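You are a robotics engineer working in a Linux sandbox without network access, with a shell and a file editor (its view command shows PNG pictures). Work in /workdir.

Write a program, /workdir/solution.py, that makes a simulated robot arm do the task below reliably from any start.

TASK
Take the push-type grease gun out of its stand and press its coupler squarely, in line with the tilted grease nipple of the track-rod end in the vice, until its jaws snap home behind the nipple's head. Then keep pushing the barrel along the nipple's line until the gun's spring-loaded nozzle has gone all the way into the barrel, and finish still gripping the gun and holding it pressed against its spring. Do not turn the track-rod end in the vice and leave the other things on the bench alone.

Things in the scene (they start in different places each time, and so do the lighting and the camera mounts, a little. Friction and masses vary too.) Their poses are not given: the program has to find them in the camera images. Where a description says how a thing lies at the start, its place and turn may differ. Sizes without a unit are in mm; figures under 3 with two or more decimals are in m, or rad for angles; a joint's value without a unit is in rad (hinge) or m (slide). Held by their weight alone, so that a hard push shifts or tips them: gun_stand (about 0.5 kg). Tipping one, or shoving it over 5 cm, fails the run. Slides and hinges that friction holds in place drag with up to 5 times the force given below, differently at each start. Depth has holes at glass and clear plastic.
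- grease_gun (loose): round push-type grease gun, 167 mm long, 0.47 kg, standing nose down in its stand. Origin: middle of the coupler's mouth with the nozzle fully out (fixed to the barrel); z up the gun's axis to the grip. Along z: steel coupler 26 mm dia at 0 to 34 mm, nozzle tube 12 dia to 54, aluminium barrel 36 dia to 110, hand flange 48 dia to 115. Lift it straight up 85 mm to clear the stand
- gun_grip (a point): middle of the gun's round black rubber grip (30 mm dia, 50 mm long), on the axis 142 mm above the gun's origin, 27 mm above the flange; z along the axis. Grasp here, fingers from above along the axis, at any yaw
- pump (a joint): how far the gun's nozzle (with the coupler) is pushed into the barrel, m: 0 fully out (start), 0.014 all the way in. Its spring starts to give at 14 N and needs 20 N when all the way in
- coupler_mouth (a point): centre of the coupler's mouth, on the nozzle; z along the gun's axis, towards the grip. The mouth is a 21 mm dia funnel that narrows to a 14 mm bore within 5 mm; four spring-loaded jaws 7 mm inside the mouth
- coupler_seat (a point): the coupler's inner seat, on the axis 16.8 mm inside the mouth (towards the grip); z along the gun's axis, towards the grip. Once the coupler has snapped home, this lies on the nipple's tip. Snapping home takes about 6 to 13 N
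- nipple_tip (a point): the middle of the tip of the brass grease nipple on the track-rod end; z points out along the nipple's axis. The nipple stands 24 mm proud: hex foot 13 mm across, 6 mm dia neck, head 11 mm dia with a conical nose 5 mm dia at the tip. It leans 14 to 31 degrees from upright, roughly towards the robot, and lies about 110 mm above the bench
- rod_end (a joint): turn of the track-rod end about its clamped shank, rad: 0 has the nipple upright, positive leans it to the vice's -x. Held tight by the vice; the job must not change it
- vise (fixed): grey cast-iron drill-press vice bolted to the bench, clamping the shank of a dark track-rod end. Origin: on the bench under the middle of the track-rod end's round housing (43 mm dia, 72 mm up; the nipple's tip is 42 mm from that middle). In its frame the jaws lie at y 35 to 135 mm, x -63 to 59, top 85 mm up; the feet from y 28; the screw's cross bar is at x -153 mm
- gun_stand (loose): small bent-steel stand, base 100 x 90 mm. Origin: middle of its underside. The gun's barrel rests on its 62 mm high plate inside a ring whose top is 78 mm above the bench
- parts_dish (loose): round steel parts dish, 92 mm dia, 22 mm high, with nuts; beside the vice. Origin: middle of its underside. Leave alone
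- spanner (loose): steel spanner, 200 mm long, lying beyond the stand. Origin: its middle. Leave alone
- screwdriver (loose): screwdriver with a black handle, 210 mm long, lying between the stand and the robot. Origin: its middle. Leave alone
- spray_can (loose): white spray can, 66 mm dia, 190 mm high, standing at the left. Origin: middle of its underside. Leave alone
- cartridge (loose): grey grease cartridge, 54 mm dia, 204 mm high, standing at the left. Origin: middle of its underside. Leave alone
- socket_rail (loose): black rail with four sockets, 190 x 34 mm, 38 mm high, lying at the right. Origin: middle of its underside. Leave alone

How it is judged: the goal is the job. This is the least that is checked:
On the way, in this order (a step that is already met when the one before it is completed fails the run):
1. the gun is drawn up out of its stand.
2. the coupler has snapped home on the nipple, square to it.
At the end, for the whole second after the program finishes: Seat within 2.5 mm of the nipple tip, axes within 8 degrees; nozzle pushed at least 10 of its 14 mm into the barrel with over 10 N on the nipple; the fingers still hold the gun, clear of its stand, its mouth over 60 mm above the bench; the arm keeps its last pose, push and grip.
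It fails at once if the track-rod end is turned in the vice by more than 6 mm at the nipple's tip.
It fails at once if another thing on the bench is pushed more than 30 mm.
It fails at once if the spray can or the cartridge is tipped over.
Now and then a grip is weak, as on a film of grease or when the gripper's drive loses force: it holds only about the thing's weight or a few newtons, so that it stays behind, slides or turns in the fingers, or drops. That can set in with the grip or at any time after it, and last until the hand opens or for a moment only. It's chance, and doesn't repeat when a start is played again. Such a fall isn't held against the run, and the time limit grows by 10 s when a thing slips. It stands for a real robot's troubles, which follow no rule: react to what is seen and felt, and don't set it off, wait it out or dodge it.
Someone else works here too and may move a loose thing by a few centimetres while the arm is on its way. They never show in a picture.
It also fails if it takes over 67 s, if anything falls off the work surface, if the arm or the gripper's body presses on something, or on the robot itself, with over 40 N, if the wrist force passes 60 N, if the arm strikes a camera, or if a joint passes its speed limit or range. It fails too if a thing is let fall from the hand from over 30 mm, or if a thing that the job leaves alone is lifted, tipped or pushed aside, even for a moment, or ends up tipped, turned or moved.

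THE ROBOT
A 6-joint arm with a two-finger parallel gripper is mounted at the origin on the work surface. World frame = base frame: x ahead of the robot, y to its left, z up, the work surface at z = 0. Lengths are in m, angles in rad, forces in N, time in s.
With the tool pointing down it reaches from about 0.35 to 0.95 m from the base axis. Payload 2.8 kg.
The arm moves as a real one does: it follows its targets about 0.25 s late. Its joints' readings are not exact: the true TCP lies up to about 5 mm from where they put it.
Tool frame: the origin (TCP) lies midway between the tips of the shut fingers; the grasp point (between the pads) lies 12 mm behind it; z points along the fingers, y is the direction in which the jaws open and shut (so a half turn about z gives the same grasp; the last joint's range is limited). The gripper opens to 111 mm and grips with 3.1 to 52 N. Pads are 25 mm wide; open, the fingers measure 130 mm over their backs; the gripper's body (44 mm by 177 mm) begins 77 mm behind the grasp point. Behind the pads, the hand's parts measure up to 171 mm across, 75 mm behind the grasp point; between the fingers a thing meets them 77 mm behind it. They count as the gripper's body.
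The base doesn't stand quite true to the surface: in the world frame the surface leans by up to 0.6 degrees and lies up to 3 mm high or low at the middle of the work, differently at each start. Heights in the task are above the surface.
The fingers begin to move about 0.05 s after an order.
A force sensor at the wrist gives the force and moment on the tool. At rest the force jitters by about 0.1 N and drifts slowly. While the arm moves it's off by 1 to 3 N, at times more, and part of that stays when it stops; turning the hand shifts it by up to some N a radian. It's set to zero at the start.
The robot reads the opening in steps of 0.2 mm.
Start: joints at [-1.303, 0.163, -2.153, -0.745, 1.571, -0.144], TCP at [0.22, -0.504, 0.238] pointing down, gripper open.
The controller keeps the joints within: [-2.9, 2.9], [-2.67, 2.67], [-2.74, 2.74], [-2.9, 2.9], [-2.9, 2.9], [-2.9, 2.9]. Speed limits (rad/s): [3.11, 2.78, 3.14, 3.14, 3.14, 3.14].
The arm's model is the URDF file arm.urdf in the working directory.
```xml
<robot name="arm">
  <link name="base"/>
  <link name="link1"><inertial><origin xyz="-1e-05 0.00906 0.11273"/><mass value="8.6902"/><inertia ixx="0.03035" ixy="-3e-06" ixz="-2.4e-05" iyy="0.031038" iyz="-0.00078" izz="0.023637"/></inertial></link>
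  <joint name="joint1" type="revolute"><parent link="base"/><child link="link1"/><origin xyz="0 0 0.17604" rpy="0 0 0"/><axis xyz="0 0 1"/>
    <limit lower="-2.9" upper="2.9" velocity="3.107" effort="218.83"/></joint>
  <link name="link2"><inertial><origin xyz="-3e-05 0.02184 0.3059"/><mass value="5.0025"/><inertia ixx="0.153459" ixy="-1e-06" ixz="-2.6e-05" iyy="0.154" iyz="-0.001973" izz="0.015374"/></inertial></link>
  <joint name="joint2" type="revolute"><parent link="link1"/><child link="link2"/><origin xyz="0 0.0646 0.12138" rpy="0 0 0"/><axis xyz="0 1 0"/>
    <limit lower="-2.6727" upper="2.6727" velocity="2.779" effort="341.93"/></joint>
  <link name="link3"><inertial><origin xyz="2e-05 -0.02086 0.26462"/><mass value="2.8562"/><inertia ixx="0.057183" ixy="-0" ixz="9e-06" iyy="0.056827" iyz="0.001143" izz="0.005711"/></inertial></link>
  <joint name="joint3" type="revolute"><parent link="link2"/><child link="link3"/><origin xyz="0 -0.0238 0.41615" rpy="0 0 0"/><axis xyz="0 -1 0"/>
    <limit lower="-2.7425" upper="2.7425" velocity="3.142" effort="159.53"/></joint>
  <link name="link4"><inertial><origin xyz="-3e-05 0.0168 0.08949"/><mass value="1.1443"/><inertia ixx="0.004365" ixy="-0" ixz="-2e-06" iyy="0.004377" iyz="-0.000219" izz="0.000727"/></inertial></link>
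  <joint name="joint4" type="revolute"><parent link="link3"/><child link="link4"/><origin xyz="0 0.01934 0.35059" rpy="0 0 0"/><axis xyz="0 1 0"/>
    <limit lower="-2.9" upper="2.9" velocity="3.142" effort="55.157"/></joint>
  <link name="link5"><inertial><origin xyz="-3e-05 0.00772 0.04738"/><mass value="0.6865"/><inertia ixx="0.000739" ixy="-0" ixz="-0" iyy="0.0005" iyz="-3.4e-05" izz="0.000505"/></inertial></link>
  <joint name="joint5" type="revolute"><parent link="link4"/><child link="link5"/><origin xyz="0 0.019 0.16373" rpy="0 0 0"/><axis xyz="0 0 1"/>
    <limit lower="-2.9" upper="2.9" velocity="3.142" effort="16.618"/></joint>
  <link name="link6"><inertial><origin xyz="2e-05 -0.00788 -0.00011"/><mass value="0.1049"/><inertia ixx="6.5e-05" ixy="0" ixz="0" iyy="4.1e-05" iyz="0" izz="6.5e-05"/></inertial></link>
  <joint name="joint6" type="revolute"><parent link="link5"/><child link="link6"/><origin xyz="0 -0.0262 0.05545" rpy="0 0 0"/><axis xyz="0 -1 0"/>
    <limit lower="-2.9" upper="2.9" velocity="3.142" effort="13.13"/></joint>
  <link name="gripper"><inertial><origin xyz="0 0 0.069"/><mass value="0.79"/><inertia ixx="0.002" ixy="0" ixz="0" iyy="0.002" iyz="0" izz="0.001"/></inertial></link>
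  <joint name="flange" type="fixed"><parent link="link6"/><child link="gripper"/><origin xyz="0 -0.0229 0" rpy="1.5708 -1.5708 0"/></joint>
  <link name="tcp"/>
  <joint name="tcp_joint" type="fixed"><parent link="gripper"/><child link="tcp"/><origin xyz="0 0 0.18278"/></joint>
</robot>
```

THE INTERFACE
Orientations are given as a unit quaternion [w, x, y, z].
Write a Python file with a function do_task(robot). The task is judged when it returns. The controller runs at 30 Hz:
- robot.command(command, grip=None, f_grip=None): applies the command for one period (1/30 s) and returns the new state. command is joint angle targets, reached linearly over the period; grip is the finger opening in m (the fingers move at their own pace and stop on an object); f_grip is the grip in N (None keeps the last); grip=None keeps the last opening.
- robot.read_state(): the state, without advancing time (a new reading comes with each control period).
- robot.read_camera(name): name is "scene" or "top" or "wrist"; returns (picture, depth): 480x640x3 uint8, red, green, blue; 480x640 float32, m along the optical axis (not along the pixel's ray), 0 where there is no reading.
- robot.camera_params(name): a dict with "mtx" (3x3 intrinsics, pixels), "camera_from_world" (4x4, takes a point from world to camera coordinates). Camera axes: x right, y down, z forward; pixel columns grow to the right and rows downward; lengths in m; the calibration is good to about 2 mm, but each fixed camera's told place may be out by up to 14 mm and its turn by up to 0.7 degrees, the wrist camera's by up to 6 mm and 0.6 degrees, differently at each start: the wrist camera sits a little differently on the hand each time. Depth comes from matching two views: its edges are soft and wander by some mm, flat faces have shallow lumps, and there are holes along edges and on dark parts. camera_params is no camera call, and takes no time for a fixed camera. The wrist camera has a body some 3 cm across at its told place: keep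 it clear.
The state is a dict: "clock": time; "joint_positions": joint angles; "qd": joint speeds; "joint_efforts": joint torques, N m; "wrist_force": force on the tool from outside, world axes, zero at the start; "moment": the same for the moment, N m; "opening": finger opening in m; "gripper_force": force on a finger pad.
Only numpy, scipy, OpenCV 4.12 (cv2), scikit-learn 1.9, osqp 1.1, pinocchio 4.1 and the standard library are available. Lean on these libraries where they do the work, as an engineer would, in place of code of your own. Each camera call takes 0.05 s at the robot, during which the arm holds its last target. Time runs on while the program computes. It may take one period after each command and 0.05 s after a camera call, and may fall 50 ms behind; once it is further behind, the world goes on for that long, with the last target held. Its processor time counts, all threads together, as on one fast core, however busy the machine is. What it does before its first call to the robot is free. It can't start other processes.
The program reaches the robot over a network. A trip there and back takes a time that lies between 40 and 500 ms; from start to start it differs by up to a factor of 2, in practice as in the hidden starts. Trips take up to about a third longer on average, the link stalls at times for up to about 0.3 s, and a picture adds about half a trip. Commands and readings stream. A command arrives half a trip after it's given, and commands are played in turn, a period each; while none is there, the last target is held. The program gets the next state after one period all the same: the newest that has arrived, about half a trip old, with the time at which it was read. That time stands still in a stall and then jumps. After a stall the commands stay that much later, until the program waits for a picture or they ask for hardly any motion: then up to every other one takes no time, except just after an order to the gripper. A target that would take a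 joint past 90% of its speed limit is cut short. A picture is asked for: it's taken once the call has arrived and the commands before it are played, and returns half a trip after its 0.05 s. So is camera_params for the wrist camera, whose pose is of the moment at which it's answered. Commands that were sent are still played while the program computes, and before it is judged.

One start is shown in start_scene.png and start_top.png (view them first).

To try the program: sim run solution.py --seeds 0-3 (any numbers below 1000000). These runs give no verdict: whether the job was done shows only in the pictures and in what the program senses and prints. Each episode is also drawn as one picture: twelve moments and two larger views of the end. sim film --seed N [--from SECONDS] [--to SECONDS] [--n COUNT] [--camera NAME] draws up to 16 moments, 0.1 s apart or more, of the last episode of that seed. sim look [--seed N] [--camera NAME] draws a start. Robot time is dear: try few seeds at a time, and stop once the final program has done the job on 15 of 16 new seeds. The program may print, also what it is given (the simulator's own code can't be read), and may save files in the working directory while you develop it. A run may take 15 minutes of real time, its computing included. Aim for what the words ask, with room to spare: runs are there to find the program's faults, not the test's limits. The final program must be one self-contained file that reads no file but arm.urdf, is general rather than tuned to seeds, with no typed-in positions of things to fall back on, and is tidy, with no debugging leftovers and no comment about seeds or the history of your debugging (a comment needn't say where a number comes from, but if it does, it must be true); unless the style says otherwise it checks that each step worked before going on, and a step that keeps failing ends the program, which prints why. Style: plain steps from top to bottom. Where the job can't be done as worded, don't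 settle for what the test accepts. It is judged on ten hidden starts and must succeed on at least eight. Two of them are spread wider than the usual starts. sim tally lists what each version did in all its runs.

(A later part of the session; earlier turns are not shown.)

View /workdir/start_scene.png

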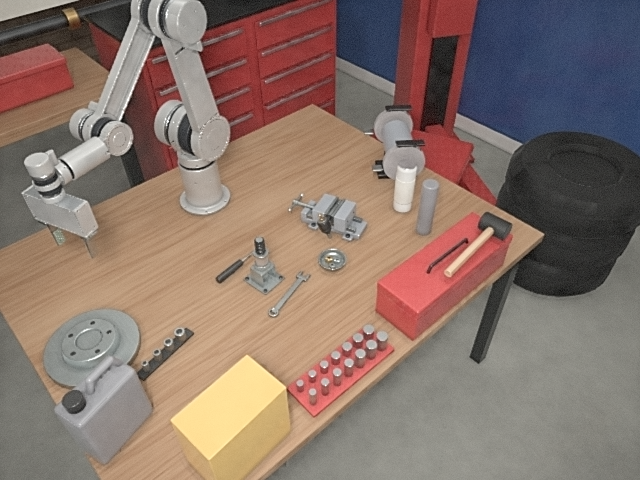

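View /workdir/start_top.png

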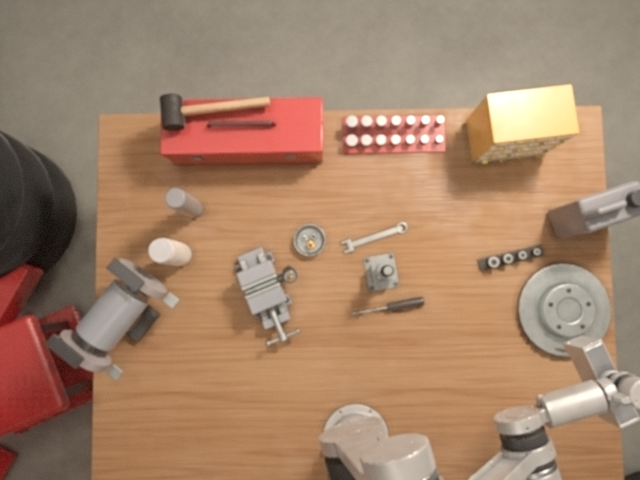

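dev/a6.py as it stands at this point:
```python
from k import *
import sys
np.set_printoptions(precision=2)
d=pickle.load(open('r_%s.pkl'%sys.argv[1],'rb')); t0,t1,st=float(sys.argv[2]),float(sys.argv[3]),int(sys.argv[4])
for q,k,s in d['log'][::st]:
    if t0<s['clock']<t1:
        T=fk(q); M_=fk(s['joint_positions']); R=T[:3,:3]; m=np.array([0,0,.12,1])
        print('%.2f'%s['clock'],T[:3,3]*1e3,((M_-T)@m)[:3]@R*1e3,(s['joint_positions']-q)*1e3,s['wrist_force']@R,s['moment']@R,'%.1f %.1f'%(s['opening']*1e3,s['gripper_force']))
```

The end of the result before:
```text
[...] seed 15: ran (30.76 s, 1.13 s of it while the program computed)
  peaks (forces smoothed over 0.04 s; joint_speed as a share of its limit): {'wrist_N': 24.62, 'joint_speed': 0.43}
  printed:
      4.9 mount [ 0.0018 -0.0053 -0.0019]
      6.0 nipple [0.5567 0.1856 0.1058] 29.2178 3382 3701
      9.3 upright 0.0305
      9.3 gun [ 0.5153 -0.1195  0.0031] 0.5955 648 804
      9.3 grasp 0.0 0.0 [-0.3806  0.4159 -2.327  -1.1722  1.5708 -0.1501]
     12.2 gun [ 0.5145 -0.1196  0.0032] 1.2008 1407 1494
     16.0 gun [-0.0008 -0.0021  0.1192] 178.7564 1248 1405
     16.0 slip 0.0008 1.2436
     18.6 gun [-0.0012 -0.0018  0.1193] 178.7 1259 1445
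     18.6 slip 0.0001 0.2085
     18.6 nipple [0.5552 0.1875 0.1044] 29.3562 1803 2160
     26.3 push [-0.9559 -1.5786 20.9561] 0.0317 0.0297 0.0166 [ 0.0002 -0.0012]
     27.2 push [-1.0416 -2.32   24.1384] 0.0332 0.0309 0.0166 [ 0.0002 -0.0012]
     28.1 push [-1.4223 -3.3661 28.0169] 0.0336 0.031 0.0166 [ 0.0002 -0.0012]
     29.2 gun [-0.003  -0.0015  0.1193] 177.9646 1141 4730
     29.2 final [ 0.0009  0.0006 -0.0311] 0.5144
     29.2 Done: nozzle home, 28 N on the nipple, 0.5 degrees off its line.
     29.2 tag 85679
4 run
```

```bash
cd /workdir; cat > dev/inj.sh <<'E'
#!/bin/bash
# usage: inj.sh seeds mode delay [force] [duration]
f=dev/run_$2_$3_$1.py
cat solution.py dev/rec.txt > $f
cat >> $f <<EOF
_S=dict(t0=None,done=False,on=False,n=0)
def _inject(s,k):
    g=k.get('grip')
    if g==0 and _S['t0'] is None: _S['t0']=s.t
    if _S['t0'] is None or _S['done']: return k
    if s.t<_S['t0']+$3: return k
    if not _S['on']: print('INJECT $2'); _S['on']=True
    _S['n']+=1
    if g is not None and g>0.04: _S['done']=True; return k
    if '$2'=='drop':
        if _S['n']>12: _S['done']=True; return dict(grip=0.0)
        return dict(grip=0.04)
    if _S['n']>${5:-9999}: _S['done']=True; return dict(k,f_grip=50)
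    return dict(k,f_grip=${4:-3.1})
EOF
sim run $f --seeds $1 | grep -v -e '^1 run'
E
chmod +x dev/inj.sh; dev/inj.sh 16-16 weak 0;  dev/inj.sh 17-17 weak 3.0; dev/inj.sh 18-18 drop 5.0; dev/inj.sh 19-19 weak 9
```

```text
seed 16: ran (56.21 s, 1.74 s of it while the program computed)
  peaks (forces smoothed over 0.04 s; joint_speed as a share of its limit): {'wrist_N': 23.62, 'joint_speed': 0.31}
  printed:
      4.5 mount [-0.0022 -0.0005 -0.0035]
      5.8 nipple [ 0.5618 -0.2586  0.1099] 26.2088 3496 3828
      9.6 upright 0.0313
      9.6 gun [0.58   0.2127 0.0069] 0.64 748 901
      9.6 grasp 0.0 0.0 [ 0.2216  0.5287 -2.0578 -1.0157  1.5708 -0.1282]
     12.7 gun [0.5801 0.2114 0.007 ] 0.8973 1398 1520
     12.7 INJECT weak
     16.5 gun [ 0.0052 -0.0002  0.1215] 178.0559 1470 1625
     16.5 slip 0.0016 1.9441
     19.7 gun [-0.057  -0.0037  0.1157] 156.1035 430 612
     19.7 slip 0.0073 25.8403
     19.7 The gun turned in the fingers: taking it back to its stand.
     22.9 gun [-0.0008 -0.0008  0.135 ] 179.8533 1411 1499
     24.8 gun [-0.0001  0.      0.1352] 179.7839 1402 1831
     27.6 putback [-0.1379 -0.0803  0.1919]
     33.3 upright 0.03
     33.3 gun [0.5835 0.2136 0.0068] 0.4002 740 891
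     33.3 grasp 0.0 0.0 [ 0.2218  0.5315 -2.0524 -1.0131  1.5708 -0.1279]
     36.3 gun [0.5812 0.2119 0.0069] 0.9206 1461 1626
     40.5 gun [-0.0018  0.0002  0.1198] 179.1155 1222 1468
     40.5 slip 0.0002 0.8845
     43.7 gun [-0.0029  0.0005  0.1199] 178.638 1219 1445
     43.7 slip 0.0001 0.4789
     43.7 nipple [ 0.5619 -0.259   0.1093] 26.4262 1731 2067
     51.5 push [-1.7578  1.2268 20.2949] 0.0315 0.0295 0.0164 [-0.0004  0.001 ]
     52.4 push [-2.0903  1.4602 22.4789] 0.033 0.0308 0.0164 [-0.0004  0.001 ]
     53.4 push [-2.6583  2.3876 27.3334] 0.0335 0.0309 0.0164 [-0.0004  0.001 ]
     54.6 gun [-0.0062 -0.0007  0.1197] 177.234 1220 4622
     54.6 final [ 0.      0.0009 -0.0308] 0.9897
     54.6 Done: nozzle home, 27 N on the nipple, 1.0 degrees off its line.
     54.6 tag 79265
seed 16 drawn, picture: /workdir/pics/film_33_16.png
seed 17: ran (49.88 s, 1.5 s of it while the program computed)
  peaks (forces smoothed over 0.04 s; joint_speed as a share of its limit): {'wrist_N': 21.88, 'joint_speed': 0.41}
  printed:
      5.4 mount [ 0.0045 -0.0006 -0.0047]
      6.8 nipple [0.6223 0.1768 0.1108] 13.784 3091 3517
     10.4 upright 0.0282
     10.4 gun [ 0.5305 -0.1977  0.003 ] 0.7554 625 773
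     10.4 grasp 0.0 0.0 [-0.497   0.4623 -2.2248 -1.1163  1.5708 -0.1407]
     13.6 gun [ 0.5281 -0.1956  0.0031] 0.2626 1414 1491
     16.6 INJECT weak
     17.8 The gun did not come up with the hand.
     21.6 upright 0.029
     21.6 gun [ 0.5298 -0.1969  0.0029] 0.572 658 774
     21.6 grasp 0.0 0.0 [-0.4974  0.462  -2.2262 -1.1173  1.5708 -0.1408]
     24.7 gun [ 0.5275 -0.196   0.0031] 0.3847 1400 1486
     28.9 gun [0.0057 0.0004 0.1208] 177.6293 1375 1526
     28.9 slip 0.001 2.3707
     31.7 gun [0.0051 0.0007 0.1207] 177.9191 1380 1512
     31.7 slip 0.0002 0.3196
     31.7 nipple [0.6219 0.1763 0.1099] 14.4209 1773 2119
     38.8 push [-0.8654 -0.635  18.0288] 0.0254 0.0232 0.0102 [-0.0002 -0.0011]
     39.9 push [-0.6256 -1.1025 18.6126] 0.0269 0.0246 0.0102 [-0.0002 -0.0011]
     40.9 push [-0.7936 -1.5142 19.0966] 0.0281 0.0257 0.0102 [-0.0002 -0.0011]
     41.9 push [-0.7874 -1.9044 19.5892] 0.0292 0.0268 0.0102 [-0.0002 -0.0011]
     42.9 push [-0.834  -2.3929 19.9395] 0.0302 0.0277 0.0102 [-0.0002 -0.0011]
     43.9 push [-0.7552 -2.8224 20.386 ] 0.0312 0.0287 0.0102 [-0.0002 -0.0011]
     44.9 push [-0.6242 -3.1304 20.7554] 0.0321 0.0296 0.0102 [-0.0002 -0.0011]
     45.9 push [-0.5677 -3.2813 21.0364] 0.033 0.0304 0.0102 [-0.0002 -0.0011]
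     46.9 push [-1.5904 -1.5349 26.0096] 0.0338 0.0307 0.0102 [-0.0002 -0.0011]
     48.2 gun [0.0033 0.0006 0.1208] 178.6855 1347 4877
     48.2 final [ 0.0012  0.0013 -0.0308] 0.3504
     48.2 Done: nozzle home, 26 N on the nipple, 0.4 degrees off its line.
     48.2 tag 62536
seed 17 drawn, picture: /workdir/pics/film_34_17.png
seed 18: ran (58.19 s, 1.83 s of it while the program computed)
  peaks (forces smoothed over 0.04 s; joint_speed as a share of its limit): {'wrist_N': 29.85, 'joint_speed': 0.45}
  printed:
      4.9 mount [-0.0025  0.0014 -0.0037]
      6.1 nipple [ 0.6167 -0.1425  0.1117] 15.7727 3185 3544
      9.6 upright 0.0282
      9.6 gun [0.5675 0.2545 0.0072] 1.0952 745 889
      9.6 grasp 0.0 0.0 [ 0.2946  0.5287 -2.0564 -1.0143  1.5708 -0.1281]
     12.7 gun [0.5654 0.2528 0.0073] 0.4559 1476 1647
     16.6 gun [ 0.0046 -0.0001  0.1211] 178.4915 1435 1540
     16.6 slip 0.0012 1.5085
     17.7 INJECT drop
     24.3 upright 0.0601
     26.9 fallen 0.2216 [ 0.5435 -0.1944] 72.0
     30.7 gun [ 0.5711 -0.1114  0.0104] 84.0507 1642 3230
     30.7 grasp 50.0 0.0 [-0.768   0.7518 -2.1074 -1.0215  2.1083 -2.0615]
     35.8 gun [ 0.5712 -0.1116  0.0113] 84.1646 2663 3782
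     42.1 gun [0.0965 0.0003 0.0863] 135.4201 2273 2727
     42.1 slip 0.0004 5.4307
     44.6 gun [0.0968 0.0005 0.086 ] 135.2697 2272 2718
     44.6 slip 0.0 0.1983
     44.6 nipple [ 0.6167 -0.141   0.1103] 42.39 70 80
     52.5 push [-1.9784  0.3375 20.9575] 0.0322 0.0303 0.0171 [-0.0009 -0.0003]
     53.4 push [-2.2268  0.249  24.9912] 0.0336 0.0315 0.0171 [-0.0009 -0.0003]
     54.4 push [-2.8992  0.0606 25.0685] 0.034 0.0315 0.0171 [-0.0009 -0.0003]
     55.3 push [-3.3256 -0.1481 33.7952] 0.0344 0.0317 0.0171 [-0.0009 -0.0003]
     56.6 gun [0.0956 0.0002 0.0869] 135.8052 2166 5912
     56.6 final [ 0.0002  0.0003 -0.0315] 0.356
     56.6 Done: nozzle home, 34 N on the nipple, 0.4 degrees off its line.
     56.6 tag 82635
seed 18 drawn, picture: /workdir/pics/film_35_18.png
seed 19: stopped at 67.00 s: out of time (67.0 s, 1.82 s of it while the program computed)
  peaks (forces smoothed over 0.04 s; joint_speed as a share of its limit): {'wrist_N': 6.92, 'joint_speed': 0.35}
  printed:
      4.8 mount [-0.0005 -0.0028  0.001 ]
      6.2 nipple [ 0.5442 -0.1777  0.1053] 29.1683 3275 3606
      9.8 upright 0.0309
      9.8 gun [0.5224 0.2403 0.0069] 1.1365 724 811
      9.8 grasp 6.0 0.0 [ 0.2951  0.4426 -2.1123 -0.8803  1.5569 -0.1325]
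     12.9 gun [0.5208 0.2373 0.0069] 0.3046 1598 1705
     17.0 gun [0.0138 0.0005 0.1204] 173.6671 1560 1708
     17.0 slip 0.0001 0.5329
     20.2 gun [0.0126 0.0005 0.1204] 174.1533 1537 1697
     20.2 slip 0.0001 0.4895
     20.2 nipple [ 0.5439 -0.1777  0.1054] 29.614 1866 2183
     22.1 INJECT weak
     34.2 abort [ 5.2271 -0.1799 10.1213] 0.075 0.066
     34.2 The coupler did not go home: backing off.
     38.4 gun [-0.0668 -0.0017  0.1317] 157.1328 443 610
     38.4 slip 0.0262 28.7102
     38.4 The gun turned in the fingers: taking it back to its stand.
     41.9 gun [ 0.0094 -0.0001  0.1491] 174.395 1504 1673
     43.7 gun [ 0.0095 -0.0001  0.1502] 174.4758 1529 2040
     46.6 putback [ 0.2733  0.1692 -0.283 ]
     52.4 upright 0.0296
     52.4 gun [0.5204 0.2384 0.0069] 0.8294 758 869
     52.4 grasp 6.0 0.0 [ 0.2943  0.4393 -2.1184 -0.8832  1.5569 -0.133 ]
     55.5 gun [0.5193 0.2363 0.0069] 0.3168 1591 1685
     59.6 gun [0.0139 0.0005 0.1204] 173.7915 1529 1682
     59.6 slip 0.0001 0.4258
     62.8 gun [0.0127 0.0005 0.1205] 174.2753 1534 1679
     62.8 slip 0.0 0.4842
     62.8 nipple [ 0.5436 -0.1778  0.1052] 29.8993 1834 2206
     66.8 tag 67799
seed 19 drawn, picture: /workdir/pics/film_36_19.png
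```

View /workdir/pics/film_35_18.png

```bash
cd /workdir/dev; python a6.py 62536 35.5 38 2 | cut -c1-60,100-200
```

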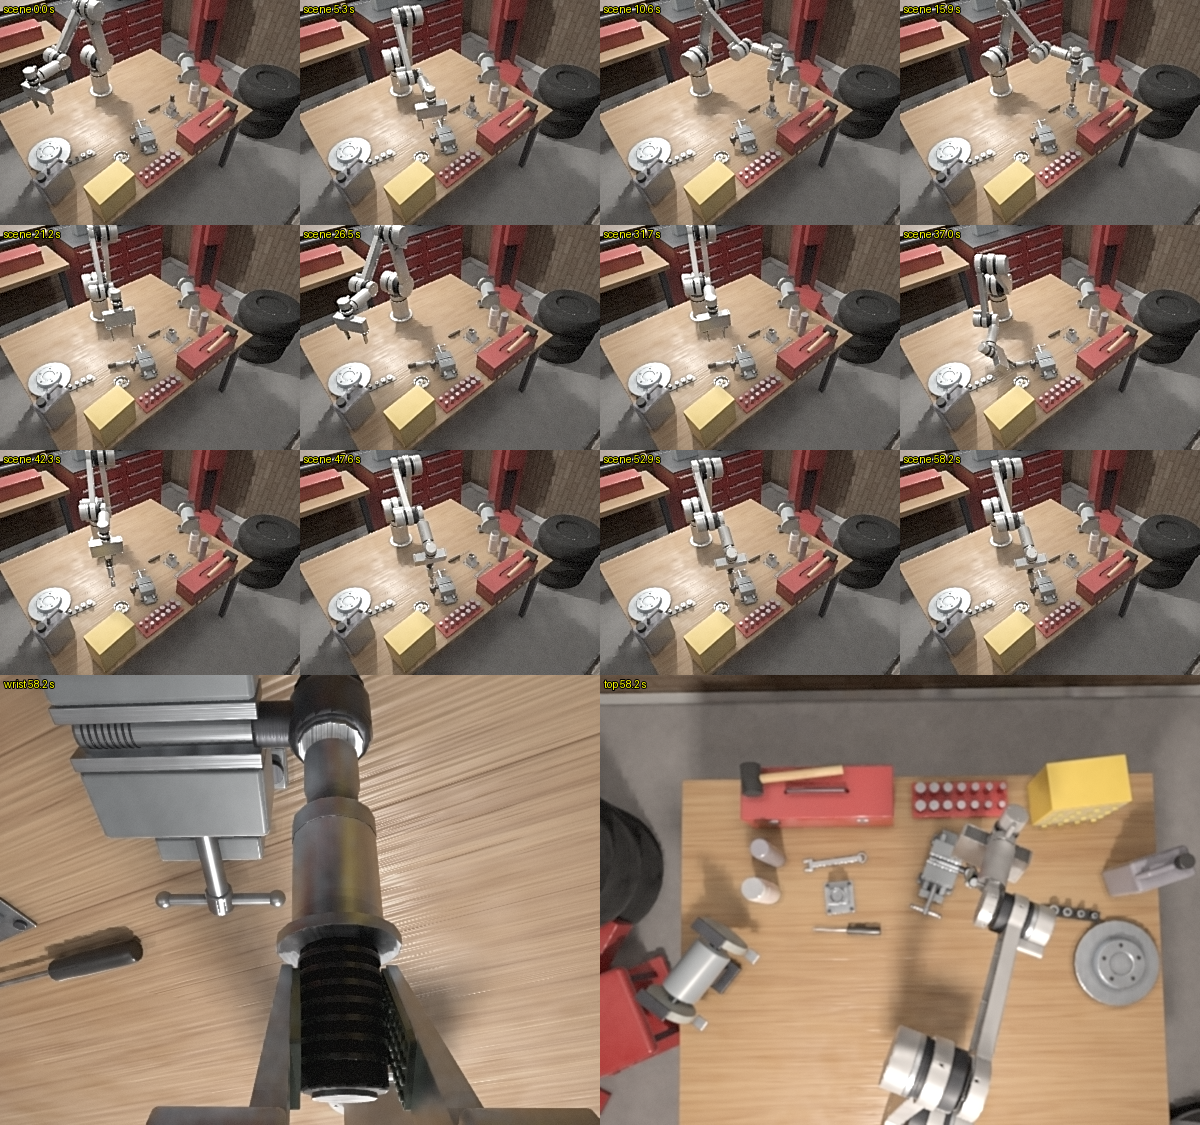

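```text
35.52 [593.59 178.34 217.72] [-0.4  -0.59 -4.82] [  1.44 -12  0.61  4.38] [-0.   -0.39  0.01] 29.2 50.0
35.58 [593.71 178.34 217.27] [-0.41 -0.61 -4.88] [  1.48 -12  0.36  4.37] [-0.02 -0.38  0.01] 29.2 50.0
35.66 [593.83 178.33 216.82] [-0.42 -0.64 -4.77] [  1.52 -12  0.73  4.51] [-0.02 -0.4   0.01] 29.2 50.0
35.72 [593.95 178.33 216.37] [-0.43 -0.66 -4.83] [  1.58 -12  0.51  4.57] [-0.02 -0.36  0.01] 29.2 50.0
35.80 [594.07 178.32 215.92] [-0.36 -0.71 -4.78] [  1.62 -12  0.31  4.54] [-0.03 -0.33  0.01] 29.2 50.0
35.87 [594.19 178.31 215.46] [-0.31 -0.74 -4.82] [  1.68 -12  0.88  3.58] [-0.15 -0.32  0.01] 29.2 50.0
35.92 [594.3  178.3  215.01] [-0.27 -0.75 -4.97] [  1.72 -12  1.25  3.21] [-0.25 -0.32  0.02] 29.2 50.0
35.98 [594.42 178.28 214.56] [-0.21 -0.78 -5.1 ] [  1.8  -13  1.89  2.76] [-0.4  -0.33  0.03] 29.2 50.0
36.06 [594.54 178.24 214.11] [-0.15 -0.81 -5.04] [  1.88 -12  2.64  2.09] [-0.61 -0.3   0.03] 29.2 50.0
36.12 [594.66 178.19 213.66] [-0.15 -0.86 -5.12] [  2.02 -13  3.23  2.02] [-0.86 -0.21  0.03] 29.2 50.0
36.19 [594.77 178.12 213.21] [-0.03 -0.92 -5.14] [  2.14 -12  4.39  0.24] [-1.17 -0.22  0.04] 29.2 50.0
36.26 [594.89 178.03 212.76] [ 0.08 -1.07 -5.25] [  2.34 -12  4.27 -0.73] [-1.13 -0.28  0.04] 29.2 50.0
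36.32 [595.01 177.96 212.31] [ 0.12 -1.19 -5.36] [  2.5  -13  3.76 -1.72] [-1.04 -0.31  0.04] 29.2 50.0
36.40 [595.11 177.92 211.85] [ 0.09 -1.3  -5.23] [  2.62 -12  3.25 -4.08] [-0.87 -0.45  0.03] 29.2 50.0
36.43 [595.22 177.87 211.4 ] [ 0.26 -1.47 -5.6 ] [  2.77 -13  2.39 -5.04] [-0.55 -0.54  0.02] 29.2 50.0
36.52 [595.33 177.82 210.95] [ 0.58 -1.6  -5.71] [  2.88 -13  3.07 -8.04] [-0.74 -0.55  0.02] 29.2 50.0
36.59 [595.43 177.76 210.49] [ 0.92 -1.78 -6.01] [  3.03 -131   2.91 -10.77] [-0.76 -0.69  0.03] 29.2 50.0
36.67 [595.53 177.71 210.04] [ 1.15 -1.91 -6.2 ] [  3.16 -136   3.   -10.89] [-0.81 -0.73  0.04] 29.2 50.0
36.73 [595.62 177.65 209.58] [ 1.2  -1.98 -6.27] [  3.26 -13    2.85 -10.67] [-0.82 -0.76  0.03] 29.2 50.0
36.78 [595.72 177.6  209.13] [ 1.24 -2.06 -6.43] [  3.39 -13    2.74 -11.16] [-0.85 -0.76  0.04] 29.2 50.0
36.85 [595.82 177.55 208.67] [ 1.32 -2.14 -6.48] [  3.51 -139   2.89 -11.45] [-0.88 -0.76  0.05] 29.2 50.0
36.91 [595.92 177.49 208.21] [ 1.36 -2.22 -6.57] [  3.64 -135   3.31 -11.31] [-0.92 -0.79  0.05] 29.2 50.0
37.00 [596.   177.43 207.76] [ 1.45 -2.33 -6.46] [  3.76 -132   2.9  -11.55] [-0.89 -0.8   0.04] 29.2 50.0
37.07 [596.09 177.38 207.3 ] [ 1.54 -2.43 -6.53] [  3.9  -13    3.56 -12.09] [-0.94 -0.83  0.04] 29.2 50.0
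37.13 [596.17 177.31 206.84] [ 1.6  -2.51 -6.57] [  4.03 -139   3.55 -12.07] [-0.99 -0.84  0.05] 29.2 50.0
37.19 [596.26 177.25 206.38] [ 1.65 -2.61 -6.67] [  4.17 -138   3.38 -12.25] [-1.   -0.87  0.03] 29.2 50.0
37.25 [596.35 177.19 205.92] [ 1.75 -2.69 -6.8 ] [  4.28 -134   3.19 -12.51] [-1.01 -0.87  0.04] 29.2 50.0
37.32 [596.43 177.13 205.46] [ 1.98 -2.55 -6.87] [  3.9  -135   1.88 -12.4 ] [-0.59 -0.84  0.02] 29.2 50.0
37.40 [596.53 177.1  205.01] [ 2.28 -2.42 -6.9 ] [  3.53 -139   1.44 -12.37] [-0.34 -0.84  0.02] 29.2 50.0
37.46 [596.64 177.08 204.55] [ 2.32 -2.48 -7.  ] [  3.45 -133   1.71 -12.74] [-0.43 -0.85  0.01] 29.2 50.0
37.52 [596.74 177.05 204.1 ] [ 2.42 -2.51 -7.06] [  3.41 -137   1.35 -12.97] [-0.41 -0.86  0.01] 29.2 50.0
37.58 [596.83 177.02 203.64] [ 2.47 -2.51 -7.15] [  3.4  -139   1.21 -12.24] [-0.36 -0.72  0.02] 29.2 50.0
37.66 [596.95 176.99 203.19] [ 1.95 -2.25 -6.73] [  3.23 -136   1.88 -11.24] [-0.4  -0.62  0.03] 29.2 50.0
37.73 [597.05 176.96 202.73] [ 1.9  -2.21 -6.65] [  3.16 -139   1.14 -11.55] [-0.29 -0.62  0.02] 29.2 50.0
37.78 [597.16 176.94 202.28] [ 1.91 -2.21 -6.78] [  3.18 -133   1.44 -11.56] [-0.25 -0.64  0.01] 29.2 50.0
37.83 [597.21 176.93 202.05] [ 1.91 -2.17 -6.68] [  3.14 -131   1.74 -11.52] [-0.38 -0.67  0.02] 29.2 50.0
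37.92 [597.21 176.93 202.05] [ 1.95 -2.11 -6.09] [  2.97 -126   1.33 -12.06] [-0.29 -0.69  0.02] 29.2 50.0
```

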